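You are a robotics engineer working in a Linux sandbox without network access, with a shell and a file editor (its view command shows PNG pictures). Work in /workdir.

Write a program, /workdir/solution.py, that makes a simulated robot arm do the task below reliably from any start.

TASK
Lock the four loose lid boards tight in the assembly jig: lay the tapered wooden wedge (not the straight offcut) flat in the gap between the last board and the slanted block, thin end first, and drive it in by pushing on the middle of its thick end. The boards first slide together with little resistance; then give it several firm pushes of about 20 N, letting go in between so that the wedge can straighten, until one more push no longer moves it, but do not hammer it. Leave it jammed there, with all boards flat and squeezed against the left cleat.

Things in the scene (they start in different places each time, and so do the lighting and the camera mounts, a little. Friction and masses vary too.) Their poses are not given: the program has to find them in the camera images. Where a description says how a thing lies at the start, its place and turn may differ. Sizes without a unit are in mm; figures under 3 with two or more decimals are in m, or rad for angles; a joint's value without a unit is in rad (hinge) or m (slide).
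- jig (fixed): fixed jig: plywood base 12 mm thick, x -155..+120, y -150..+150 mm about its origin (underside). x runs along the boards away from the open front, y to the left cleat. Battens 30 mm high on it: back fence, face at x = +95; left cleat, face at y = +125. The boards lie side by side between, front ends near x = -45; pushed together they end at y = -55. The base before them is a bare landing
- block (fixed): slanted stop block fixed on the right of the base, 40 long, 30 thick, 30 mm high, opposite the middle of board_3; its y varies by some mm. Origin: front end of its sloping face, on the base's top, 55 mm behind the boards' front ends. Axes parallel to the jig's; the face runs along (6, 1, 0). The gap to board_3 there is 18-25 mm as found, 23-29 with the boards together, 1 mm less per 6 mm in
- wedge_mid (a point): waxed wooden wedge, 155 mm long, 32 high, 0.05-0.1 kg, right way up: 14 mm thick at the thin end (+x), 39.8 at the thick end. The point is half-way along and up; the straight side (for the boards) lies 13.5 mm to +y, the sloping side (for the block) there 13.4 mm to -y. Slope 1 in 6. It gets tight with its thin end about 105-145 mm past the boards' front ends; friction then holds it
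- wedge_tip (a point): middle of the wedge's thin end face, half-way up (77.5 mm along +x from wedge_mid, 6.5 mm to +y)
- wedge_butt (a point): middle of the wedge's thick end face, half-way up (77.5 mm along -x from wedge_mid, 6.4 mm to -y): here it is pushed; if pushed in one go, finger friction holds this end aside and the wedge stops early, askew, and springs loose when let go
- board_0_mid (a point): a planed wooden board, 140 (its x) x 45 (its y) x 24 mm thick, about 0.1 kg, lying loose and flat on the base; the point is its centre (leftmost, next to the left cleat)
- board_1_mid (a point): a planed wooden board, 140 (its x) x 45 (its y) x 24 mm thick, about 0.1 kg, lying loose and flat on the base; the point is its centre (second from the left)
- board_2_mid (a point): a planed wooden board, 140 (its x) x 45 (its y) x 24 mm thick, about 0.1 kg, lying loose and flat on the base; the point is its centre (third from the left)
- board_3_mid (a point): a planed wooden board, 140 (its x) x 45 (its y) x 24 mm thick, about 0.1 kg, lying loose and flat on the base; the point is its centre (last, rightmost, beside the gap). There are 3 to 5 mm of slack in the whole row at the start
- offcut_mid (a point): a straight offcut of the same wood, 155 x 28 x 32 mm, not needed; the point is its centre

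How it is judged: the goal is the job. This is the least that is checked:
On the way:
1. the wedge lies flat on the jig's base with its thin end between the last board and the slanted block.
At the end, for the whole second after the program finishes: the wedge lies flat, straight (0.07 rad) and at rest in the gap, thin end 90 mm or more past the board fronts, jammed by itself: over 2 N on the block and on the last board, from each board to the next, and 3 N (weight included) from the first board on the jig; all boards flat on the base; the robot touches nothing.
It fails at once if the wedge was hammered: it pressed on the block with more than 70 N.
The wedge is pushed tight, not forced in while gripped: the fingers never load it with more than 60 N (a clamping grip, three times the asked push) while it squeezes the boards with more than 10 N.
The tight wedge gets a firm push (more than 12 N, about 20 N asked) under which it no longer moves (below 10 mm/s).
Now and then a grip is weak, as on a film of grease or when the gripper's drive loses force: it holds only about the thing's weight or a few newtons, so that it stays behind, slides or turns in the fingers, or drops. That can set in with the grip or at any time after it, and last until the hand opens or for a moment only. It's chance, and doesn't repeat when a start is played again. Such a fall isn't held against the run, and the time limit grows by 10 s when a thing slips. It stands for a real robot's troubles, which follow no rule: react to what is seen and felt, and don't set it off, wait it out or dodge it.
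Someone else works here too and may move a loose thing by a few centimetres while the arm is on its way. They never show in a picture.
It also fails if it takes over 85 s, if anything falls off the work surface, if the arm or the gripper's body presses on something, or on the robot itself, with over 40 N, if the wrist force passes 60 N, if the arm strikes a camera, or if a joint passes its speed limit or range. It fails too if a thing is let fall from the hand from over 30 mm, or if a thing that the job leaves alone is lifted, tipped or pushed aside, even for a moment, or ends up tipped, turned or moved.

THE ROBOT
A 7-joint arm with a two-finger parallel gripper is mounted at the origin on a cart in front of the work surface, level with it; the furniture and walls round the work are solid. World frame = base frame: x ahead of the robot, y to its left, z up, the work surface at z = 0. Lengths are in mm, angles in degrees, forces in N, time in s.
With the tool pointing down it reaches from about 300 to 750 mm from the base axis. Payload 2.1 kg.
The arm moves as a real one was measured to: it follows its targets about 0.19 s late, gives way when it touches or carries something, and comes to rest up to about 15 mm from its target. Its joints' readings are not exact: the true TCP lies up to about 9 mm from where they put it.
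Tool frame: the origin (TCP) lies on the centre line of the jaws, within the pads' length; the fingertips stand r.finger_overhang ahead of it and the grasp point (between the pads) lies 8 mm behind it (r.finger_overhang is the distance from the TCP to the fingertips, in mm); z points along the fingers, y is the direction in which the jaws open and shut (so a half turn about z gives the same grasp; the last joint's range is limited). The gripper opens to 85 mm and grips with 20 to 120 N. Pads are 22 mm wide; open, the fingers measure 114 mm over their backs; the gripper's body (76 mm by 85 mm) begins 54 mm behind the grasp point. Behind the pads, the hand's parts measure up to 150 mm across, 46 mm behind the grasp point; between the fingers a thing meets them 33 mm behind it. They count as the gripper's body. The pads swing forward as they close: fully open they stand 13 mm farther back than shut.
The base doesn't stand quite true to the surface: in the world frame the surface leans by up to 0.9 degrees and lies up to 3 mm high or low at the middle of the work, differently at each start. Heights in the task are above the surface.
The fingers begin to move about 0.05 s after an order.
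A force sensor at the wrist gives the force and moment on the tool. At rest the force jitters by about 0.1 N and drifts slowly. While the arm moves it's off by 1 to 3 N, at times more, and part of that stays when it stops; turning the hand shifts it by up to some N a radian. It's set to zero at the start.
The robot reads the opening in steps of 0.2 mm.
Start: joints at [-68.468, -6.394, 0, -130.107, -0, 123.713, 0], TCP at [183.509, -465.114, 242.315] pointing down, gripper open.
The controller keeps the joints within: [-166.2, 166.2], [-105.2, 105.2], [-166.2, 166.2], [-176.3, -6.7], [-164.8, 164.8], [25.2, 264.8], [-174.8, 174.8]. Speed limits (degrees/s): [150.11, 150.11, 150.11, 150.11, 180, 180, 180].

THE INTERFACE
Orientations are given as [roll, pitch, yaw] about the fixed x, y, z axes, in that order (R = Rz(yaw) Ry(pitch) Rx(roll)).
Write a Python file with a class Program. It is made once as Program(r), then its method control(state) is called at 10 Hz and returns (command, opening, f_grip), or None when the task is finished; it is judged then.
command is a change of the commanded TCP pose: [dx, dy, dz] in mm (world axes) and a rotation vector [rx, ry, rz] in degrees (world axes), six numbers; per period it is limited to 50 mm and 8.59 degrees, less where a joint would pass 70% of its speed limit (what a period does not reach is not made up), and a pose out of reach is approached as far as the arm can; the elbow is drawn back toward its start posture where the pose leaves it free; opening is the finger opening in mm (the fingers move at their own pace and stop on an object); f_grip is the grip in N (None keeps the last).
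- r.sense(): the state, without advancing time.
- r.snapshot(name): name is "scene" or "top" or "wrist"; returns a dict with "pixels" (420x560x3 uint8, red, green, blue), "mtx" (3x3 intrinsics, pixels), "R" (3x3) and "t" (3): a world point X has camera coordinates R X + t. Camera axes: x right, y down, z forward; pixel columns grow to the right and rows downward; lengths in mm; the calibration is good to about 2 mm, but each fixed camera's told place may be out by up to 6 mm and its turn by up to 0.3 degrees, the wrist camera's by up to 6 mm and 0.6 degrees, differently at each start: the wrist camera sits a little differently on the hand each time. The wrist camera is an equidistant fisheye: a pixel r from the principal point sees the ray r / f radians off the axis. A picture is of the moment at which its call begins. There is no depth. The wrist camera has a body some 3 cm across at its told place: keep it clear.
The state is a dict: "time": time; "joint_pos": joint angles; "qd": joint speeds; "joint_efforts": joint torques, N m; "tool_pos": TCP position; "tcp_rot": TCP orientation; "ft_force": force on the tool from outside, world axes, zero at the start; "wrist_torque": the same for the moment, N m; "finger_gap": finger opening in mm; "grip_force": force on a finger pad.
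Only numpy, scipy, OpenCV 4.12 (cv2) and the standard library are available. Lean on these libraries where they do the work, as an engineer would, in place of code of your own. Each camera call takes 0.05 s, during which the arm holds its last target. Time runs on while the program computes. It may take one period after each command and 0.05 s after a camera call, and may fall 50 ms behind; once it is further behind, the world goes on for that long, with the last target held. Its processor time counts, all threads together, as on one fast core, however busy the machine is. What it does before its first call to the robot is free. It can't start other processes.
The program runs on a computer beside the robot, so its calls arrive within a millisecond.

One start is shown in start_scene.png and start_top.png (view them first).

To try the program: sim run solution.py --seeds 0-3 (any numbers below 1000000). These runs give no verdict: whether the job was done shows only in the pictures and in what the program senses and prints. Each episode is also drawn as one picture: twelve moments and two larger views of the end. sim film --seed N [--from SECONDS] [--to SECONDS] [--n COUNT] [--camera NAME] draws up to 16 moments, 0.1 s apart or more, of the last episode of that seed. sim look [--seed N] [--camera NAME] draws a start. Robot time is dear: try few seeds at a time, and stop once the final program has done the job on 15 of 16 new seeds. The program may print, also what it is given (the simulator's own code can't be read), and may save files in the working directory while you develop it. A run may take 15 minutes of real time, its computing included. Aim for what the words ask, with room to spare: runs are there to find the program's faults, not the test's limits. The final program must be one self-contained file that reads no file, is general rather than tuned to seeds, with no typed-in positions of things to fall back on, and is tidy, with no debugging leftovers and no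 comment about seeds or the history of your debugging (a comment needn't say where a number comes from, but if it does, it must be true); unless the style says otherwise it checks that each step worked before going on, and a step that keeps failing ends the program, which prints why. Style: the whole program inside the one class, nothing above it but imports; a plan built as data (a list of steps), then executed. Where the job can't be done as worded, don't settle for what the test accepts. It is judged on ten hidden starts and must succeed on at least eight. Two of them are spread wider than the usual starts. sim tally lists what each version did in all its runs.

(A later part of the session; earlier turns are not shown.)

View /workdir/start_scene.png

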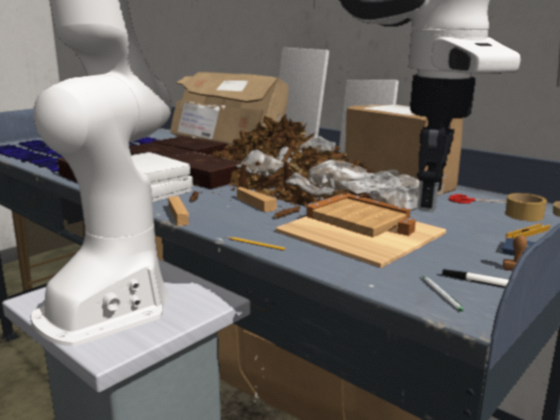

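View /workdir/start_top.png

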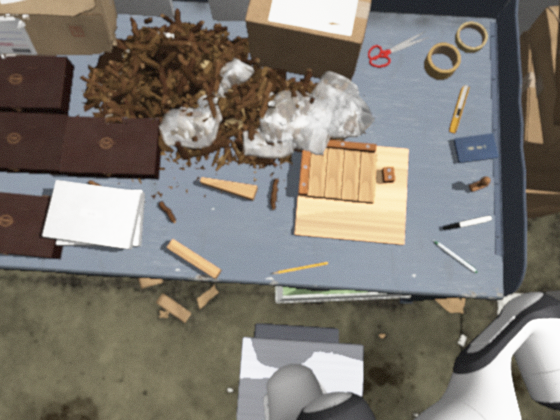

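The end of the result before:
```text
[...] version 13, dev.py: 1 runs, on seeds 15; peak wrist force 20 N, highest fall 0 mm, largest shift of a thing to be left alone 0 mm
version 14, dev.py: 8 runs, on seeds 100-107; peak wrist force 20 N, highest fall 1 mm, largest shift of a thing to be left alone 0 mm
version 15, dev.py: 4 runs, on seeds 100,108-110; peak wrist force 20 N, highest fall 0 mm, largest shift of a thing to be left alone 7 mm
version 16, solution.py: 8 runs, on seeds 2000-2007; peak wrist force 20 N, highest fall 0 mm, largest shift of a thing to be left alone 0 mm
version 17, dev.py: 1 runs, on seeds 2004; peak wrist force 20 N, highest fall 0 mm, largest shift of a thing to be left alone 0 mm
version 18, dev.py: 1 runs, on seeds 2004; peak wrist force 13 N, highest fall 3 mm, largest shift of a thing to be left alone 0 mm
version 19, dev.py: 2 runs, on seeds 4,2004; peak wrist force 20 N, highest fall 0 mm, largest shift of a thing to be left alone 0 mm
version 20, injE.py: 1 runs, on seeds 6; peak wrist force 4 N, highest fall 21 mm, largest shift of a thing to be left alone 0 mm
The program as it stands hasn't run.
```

```bash
cd /workdir && ls -t pics | head -80 | tr '\n' ' '; echo; sim --help 2>&1 | head -30; sim tally --help 2>&1 | head; tail -25 injB.py; grep -rl "left alone" /tmp/bash_jobs.*/*/stdout 2>/dev/null | head -40
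```

```text
film_74_4.png film_73_6.png film_72_2004.png film_71_2004.png film_70_2004.png film_69_2007.png film_69_2006.png film_69_2005.png film_69_2004.png film_69_2003.png film_69_2002.png film_69_2001.png film_69_2000.png film_61_110.png film_61_109.png film_61_108.png film_58_100.png part_0_100.png film_57_107.png film_57_106.png film_57_105.png film_57_104.png film_57_103.png film_57_102.png film_57_101.png film_57_100.png film_49_15.png film_48_22.png film_48_21.png film_48_20.png film_48_19.png film_48_18.png film_48_17.png film_48_16.png film_48_15.png film_40_14.png film_39_13.png film_38_12.png film_37_7.png film_36_2.png film_36_1.png film_36_0.png film_33_11.png film_33_10.png film_33_9.png film_33_8.png film_33_7.png film_33_6.png film_33_5.png film_33_4.png film_25_3.png film_25_2.png film_25_1.png film_22_0.png film_21_0.png look_7.png look_6.png look_5.png look_4.png look_3.png look_2.png look_1.png 
usage: sim [-h] {run,look,film,tally} ...

positional arguments:
  {run,look,film,tally}

options:
  -h, --help            show this help message and exit
usage: sim tally [-h] [program]

positional arguments:
  program

options:
  -h, --help  show this help message and exit
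        s.pushes.append(f"{p and round(p,2)}/{F[:,0].max():.0f}N/{F[-1,1]:.0f},{F[-1,2]:.0f}")
        return p
    def control(s,st):
        out=super().control(st)
        s.L['ticks'].append((st,s.wanted[-1],s.trim.copy(),s.cur,s.jig,s.opening))
        if out is None or (st['time']>80 and not s.saved):
            s.saved=1; _pk.dump(s.L,open(s.fn,'wb'))
            print(s.fn[11:],'mount',s.mount,'block',s.block_y and round(s.block_y,1),' '.join(f'{n[:5]}@{t:.0f}' for t,n in s.L['steps']))
            print('pushes',*s.pushes)
            if s.wedge is not None: print('final',s.seen_from(s.jig,s.wedge),'butt',s.in_jig([-77.5,-6.4,0]))
        return out
Program=Dev
STEP='carry';WHEN=2.2;DUR=4

class Inj(Program):
    done=0;t0=None
    def control(s,st):
        if s.cur==STEP and s.t0 is None: s.t0=st['time']
        if s.t0 is not None and s.done<DUR+2 and st['time']>=s.t0+WHEN:
            s.done+=1; st=dict(st); st['finger_gap']=s.held_gap
            out=super().control(st)
            if s.done==1: print('inject at',s.seen_from(s.jig,s.held_wedge()))
            return (out[0],s.held_gap+2.5,out[2]) if s.done<=DUR else out
        return super().control(st)
Program=Inj
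```

View /workdir/pics/film_38_12.png

```bash
cd /workdir && ls /tmp/bash_jobs.*/ | wc -l; grep -rh -i -E "seed (12|100|108|109|110)\b" /tmp/bash_jobs.*/*/stdout 2>/dev/null | cut -c1-400 | head -20; ls -la . | head -70
```

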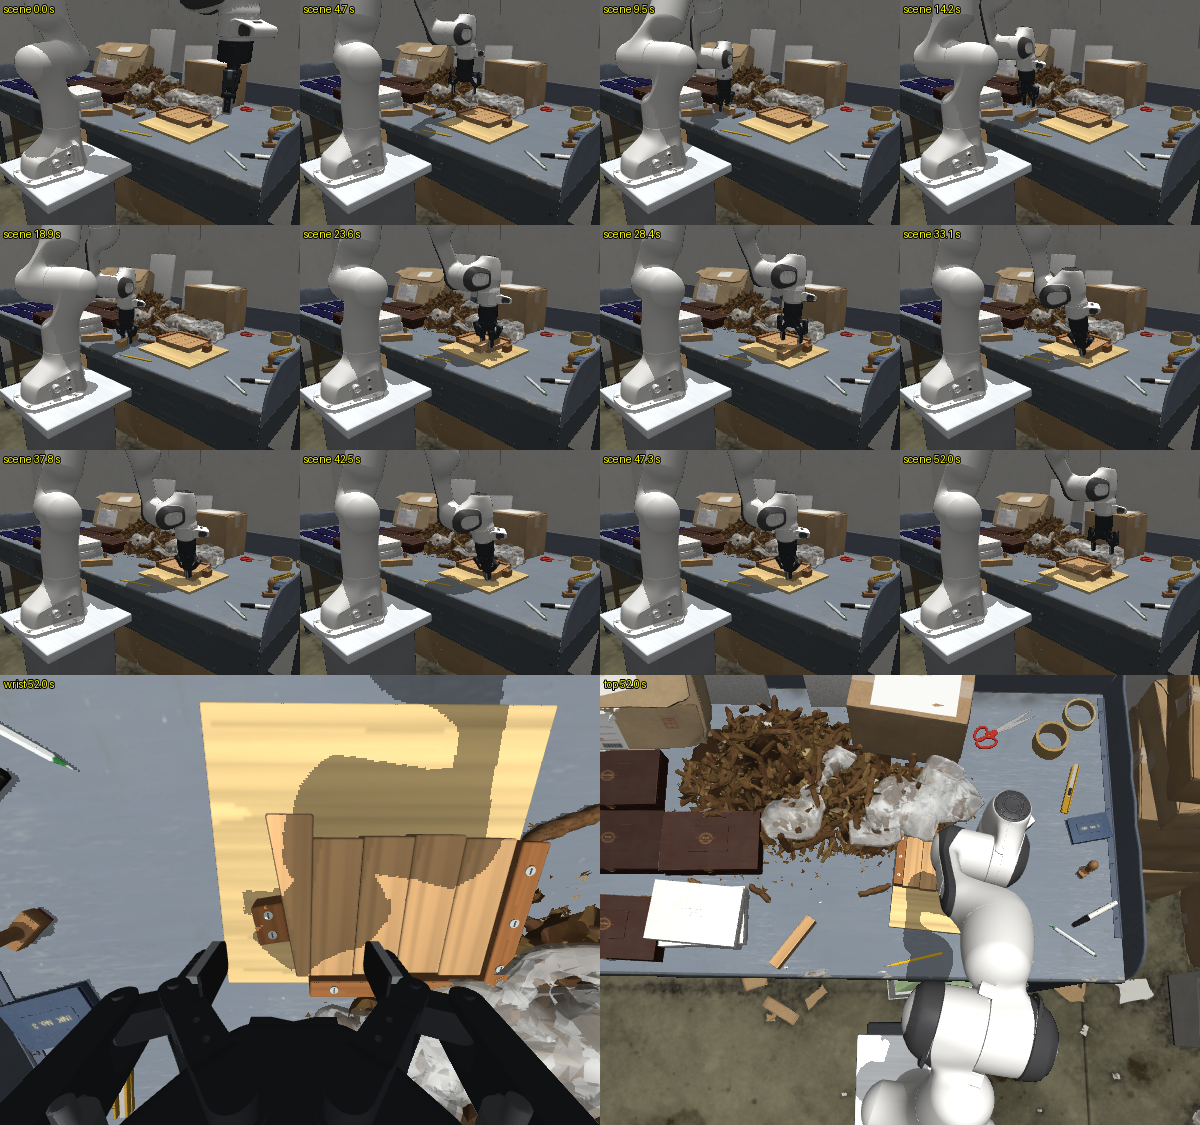

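```text
1
total 8796
drwxr-xr-x  4 agent agent    4096 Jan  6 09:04 .
drwxr-xr-x 23 root  root     4096 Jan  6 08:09 ..
-rw-r--r--  1 agent agent    1078 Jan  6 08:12 an0.py
-rw-r--r--  1 agent agent     484 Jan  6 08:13 an1.py
-rw-r--r--  1 agent agent     152 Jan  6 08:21 build.sh
drwxr-xr-x  2 agent agent    4096 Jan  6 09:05 d
-rw-r--r--  1 agent agent   41699 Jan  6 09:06 dev.py
-rw-r--r--  1 agent agent    2068 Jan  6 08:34 dev_tail.py
-rw-r--r--  1 agent agent     299 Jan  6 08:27 ed.py
-rw-r--r--  1 agent agent   38161 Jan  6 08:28 injA.py
-rw-r--r--  1 agent agent   38161 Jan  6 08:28 injB.py
-rw-r--r--  1 agent agent   38161 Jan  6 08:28 injC.py
-rw-r--r--  1 agent agent   38159 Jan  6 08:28 injD.py
-rw-r--r--  1 agent agent   42219 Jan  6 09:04 injE.py
-rw-r--r--  1 agent agent     492 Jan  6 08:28 inj_tail.py
-rw-r--r--  1 agent agent 4349190 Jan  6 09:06 m.png
-rw-r--r--  1 agent agent 3465312 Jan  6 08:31 m2.png
-rw-r--r--  1 agent agent    1674 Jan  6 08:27 off1.py
-rw-r--r--  1 agent agent    1730 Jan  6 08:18 off2.py
-rw-r--r--  1 agent agent     608 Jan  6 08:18 off3.py
-rw-r--r--  1 agent agent     259 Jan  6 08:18 off4.py
-rw-r--r--  1 agent agent    1384 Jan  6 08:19 off5.py
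-rw-r--r--  1 agent agent     759 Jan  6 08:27 off6.py
-rw-r--r--  1 agent agent     617 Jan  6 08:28 off7.py
-rw-r--r--  1 agent agent     930 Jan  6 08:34 off8.py
-rw-r--r--  1 agent agent     379 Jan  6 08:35 off9.py
-rw-r--r--  1 agent agent    1243 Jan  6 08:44 part_head.py
-rw-r--r--  1 agent agent    4024 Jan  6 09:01 part_motion.py
-rw-r--r--  1 agent agent   22984 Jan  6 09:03 part_plan.py
-rw-r--r--  1 agent agent   11381 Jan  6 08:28 part_vision.py
drwxr-xr-x  2 agent agent    4096 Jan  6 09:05 pics
-rw-r--r--  1 agent agent     427 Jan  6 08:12 probe0.py
-rw-r--r--  1 agent agent    2616 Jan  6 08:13 probe1.py
-rw-r--r--  1 agent agent   39631 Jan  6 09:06 solution.py
-rw-r--r--  1 agent agent    1105 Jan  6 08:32 st.py
-rw-r--r--  1 agent agent     590 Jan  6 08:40 st2.py
-rw-r--r--  1 agent agent     579 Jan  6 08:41 st3.py
-rw-r--r--  1 agent agent  307317 Jan  1  1970 start_scene.png
-rw-r--r--  1 agent agent  388843 Jan  1  1970 start_top.png
-rw-r--r--  1 agent agent     624 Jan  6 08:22 tl.py
-rw-r--r--  1 agent agent   36026 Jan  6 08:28 touch.py
-rw-r--r--  1 agent agent     672 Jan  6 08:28 touch_tail.py
-rw-r--r--  1 agent agent    1242 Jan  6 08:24 vw.py
```

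```bash
cd /workdir && sim film --seed 12 --from 0 --to 22 --n 12 --camera top; sim tally injB.py; sim tally dev.py | tail -12
```

```text
picture: /workdir/pics/part_1_12.png
versions 1-8: 37 runs
version 9, injB.py as it stands: 1 runs, on seeds 12; peak wrist force 20 N, highest fall 19 mm, largest shift of a thing to be left alone 119 mm
version 10, injC.py: 1 runs, on seeds 13; peak wrist force 4 N, highest fall 36 mm, largest shift of a thing to be left alone 0 mm
version 11, injD.py: 1 runs, on seeds 14; peak wrist force 20 N, highest fall 22 mm, largest shift of a thing to be left alone 0 mm
version 12, dev.py: 8 runs, on seeds 15-22; peak wrist force 1 N, highest fall 0 mm, largest shift of a thing to be left alone 0 mm
version 13, dev.py: 1 runs, on seeds 15; peak wrist force 20 N, highest fall 0 mm, largest shift of a thing to be left alone 0 mm
version 14, dev.py: 8 runs, on seeds 100-107; peak wrist force 20 N, highest fall 1 mm, largest shift of a thing to be left alone 0 mm
version 15, dev.py: 4 runs, on seeds 100,108-110; peak wrist force 20 N, highest fall 0 mm, largest shift of a thing to be left alone 7 mm
version 16, solution.py: 8 runs, on seeds 2000-2007; peak wrist force 20 N, highest fall 0 mm, largest shift of a thing to be left alone 0 mm
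version 17, dev.py: 1 runs, on seeds 2004; peak wrist force 20 N, highest fall 0 mm, largest shift of a thing to be left alone 0 mm
version 18, dev.py: 1 runs, on seeds 2004; peak wrist force 13 N, highest fall 3 mm, largest shift of a thing to be left alone 0 mm
version 19, dev.py: 2 runs, on seeds 4,2004; peak wrist force 20 N, highest fall 0 mm, largest shift of a thing to be left alone 0 mm
version 20, injE.py: 1 runs, on seeds 6; peak wrist force 4 N, highest fall 21 mm, largest shift of a thing to be left alone 0 mm
version 9, injB.py: 1 runs, on seeds 12; peak wrist force 20 N, highest fall 19 mm, largest shift of a thing to be left alone 119 mm
version 10, injC.py: 1 runs, on seeds 13; peak wrist force 4 N, highest fall 36 mm, largest shift of a thing to be left alone 0 mm
version 11, injD.py: 1 runs, on seeds 14; peak wrist force 20 N, highest fall 22 mm, largest shift of a thing to be left alone 0 mm
version 12, dev.py: 8 runs, on seeds 15-22; peak wrist force 1 N, highest fall 0 mm, largest shift of a thing to be left alone 0 mm
version 13, dev.py: 1 runs, on seeds 15; peak wrist force 20 N, highest fall 0 mm, largest shift of a thing to be left alone 0 mm
version 14, dev.py: 8 runs, on seeds 100-107; peak wrist force 20 N, highest fall 1 mm, largest shift of a thing to be left alone 0 mm
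version 15, dev.py: 4 runs, on seeds 100,108-110; peak wrist force 20 N, highest fall 0 mm, largest shift of a thing to be left alone 7 mm
version 16, solution.py: 8 runs, on seeds 2000-2007; peak wrist force 20 N, highest fall 0 mm, largest shift of a thing to be left alone 0 mm
version 17, dev.py: 1 runs, on seeds 2004; peak wrist force 20 N, highest fall 0 mm, largest shift of a thing to be left alone 0 mm
version 18, dev.py: 1 runs, on seeds 2004; peak wrist force 13 N, highest fall 3 mm, largest shift of a thing to be left alone 0 mm
version 19, dev.py as it stands: 2 runs, on seeds 4,2004; peak wrist force 20 N, highest fall 0 mm, largest shift of a thing to be left alone 0 mm
version 20, injE.py: 1 runs, on seeds 6; peak wrist force 4 N, highest fall 21 mm, largest shift of a thing to be left alone 0 mm
```

View /workdir/pics/part_1_12.png

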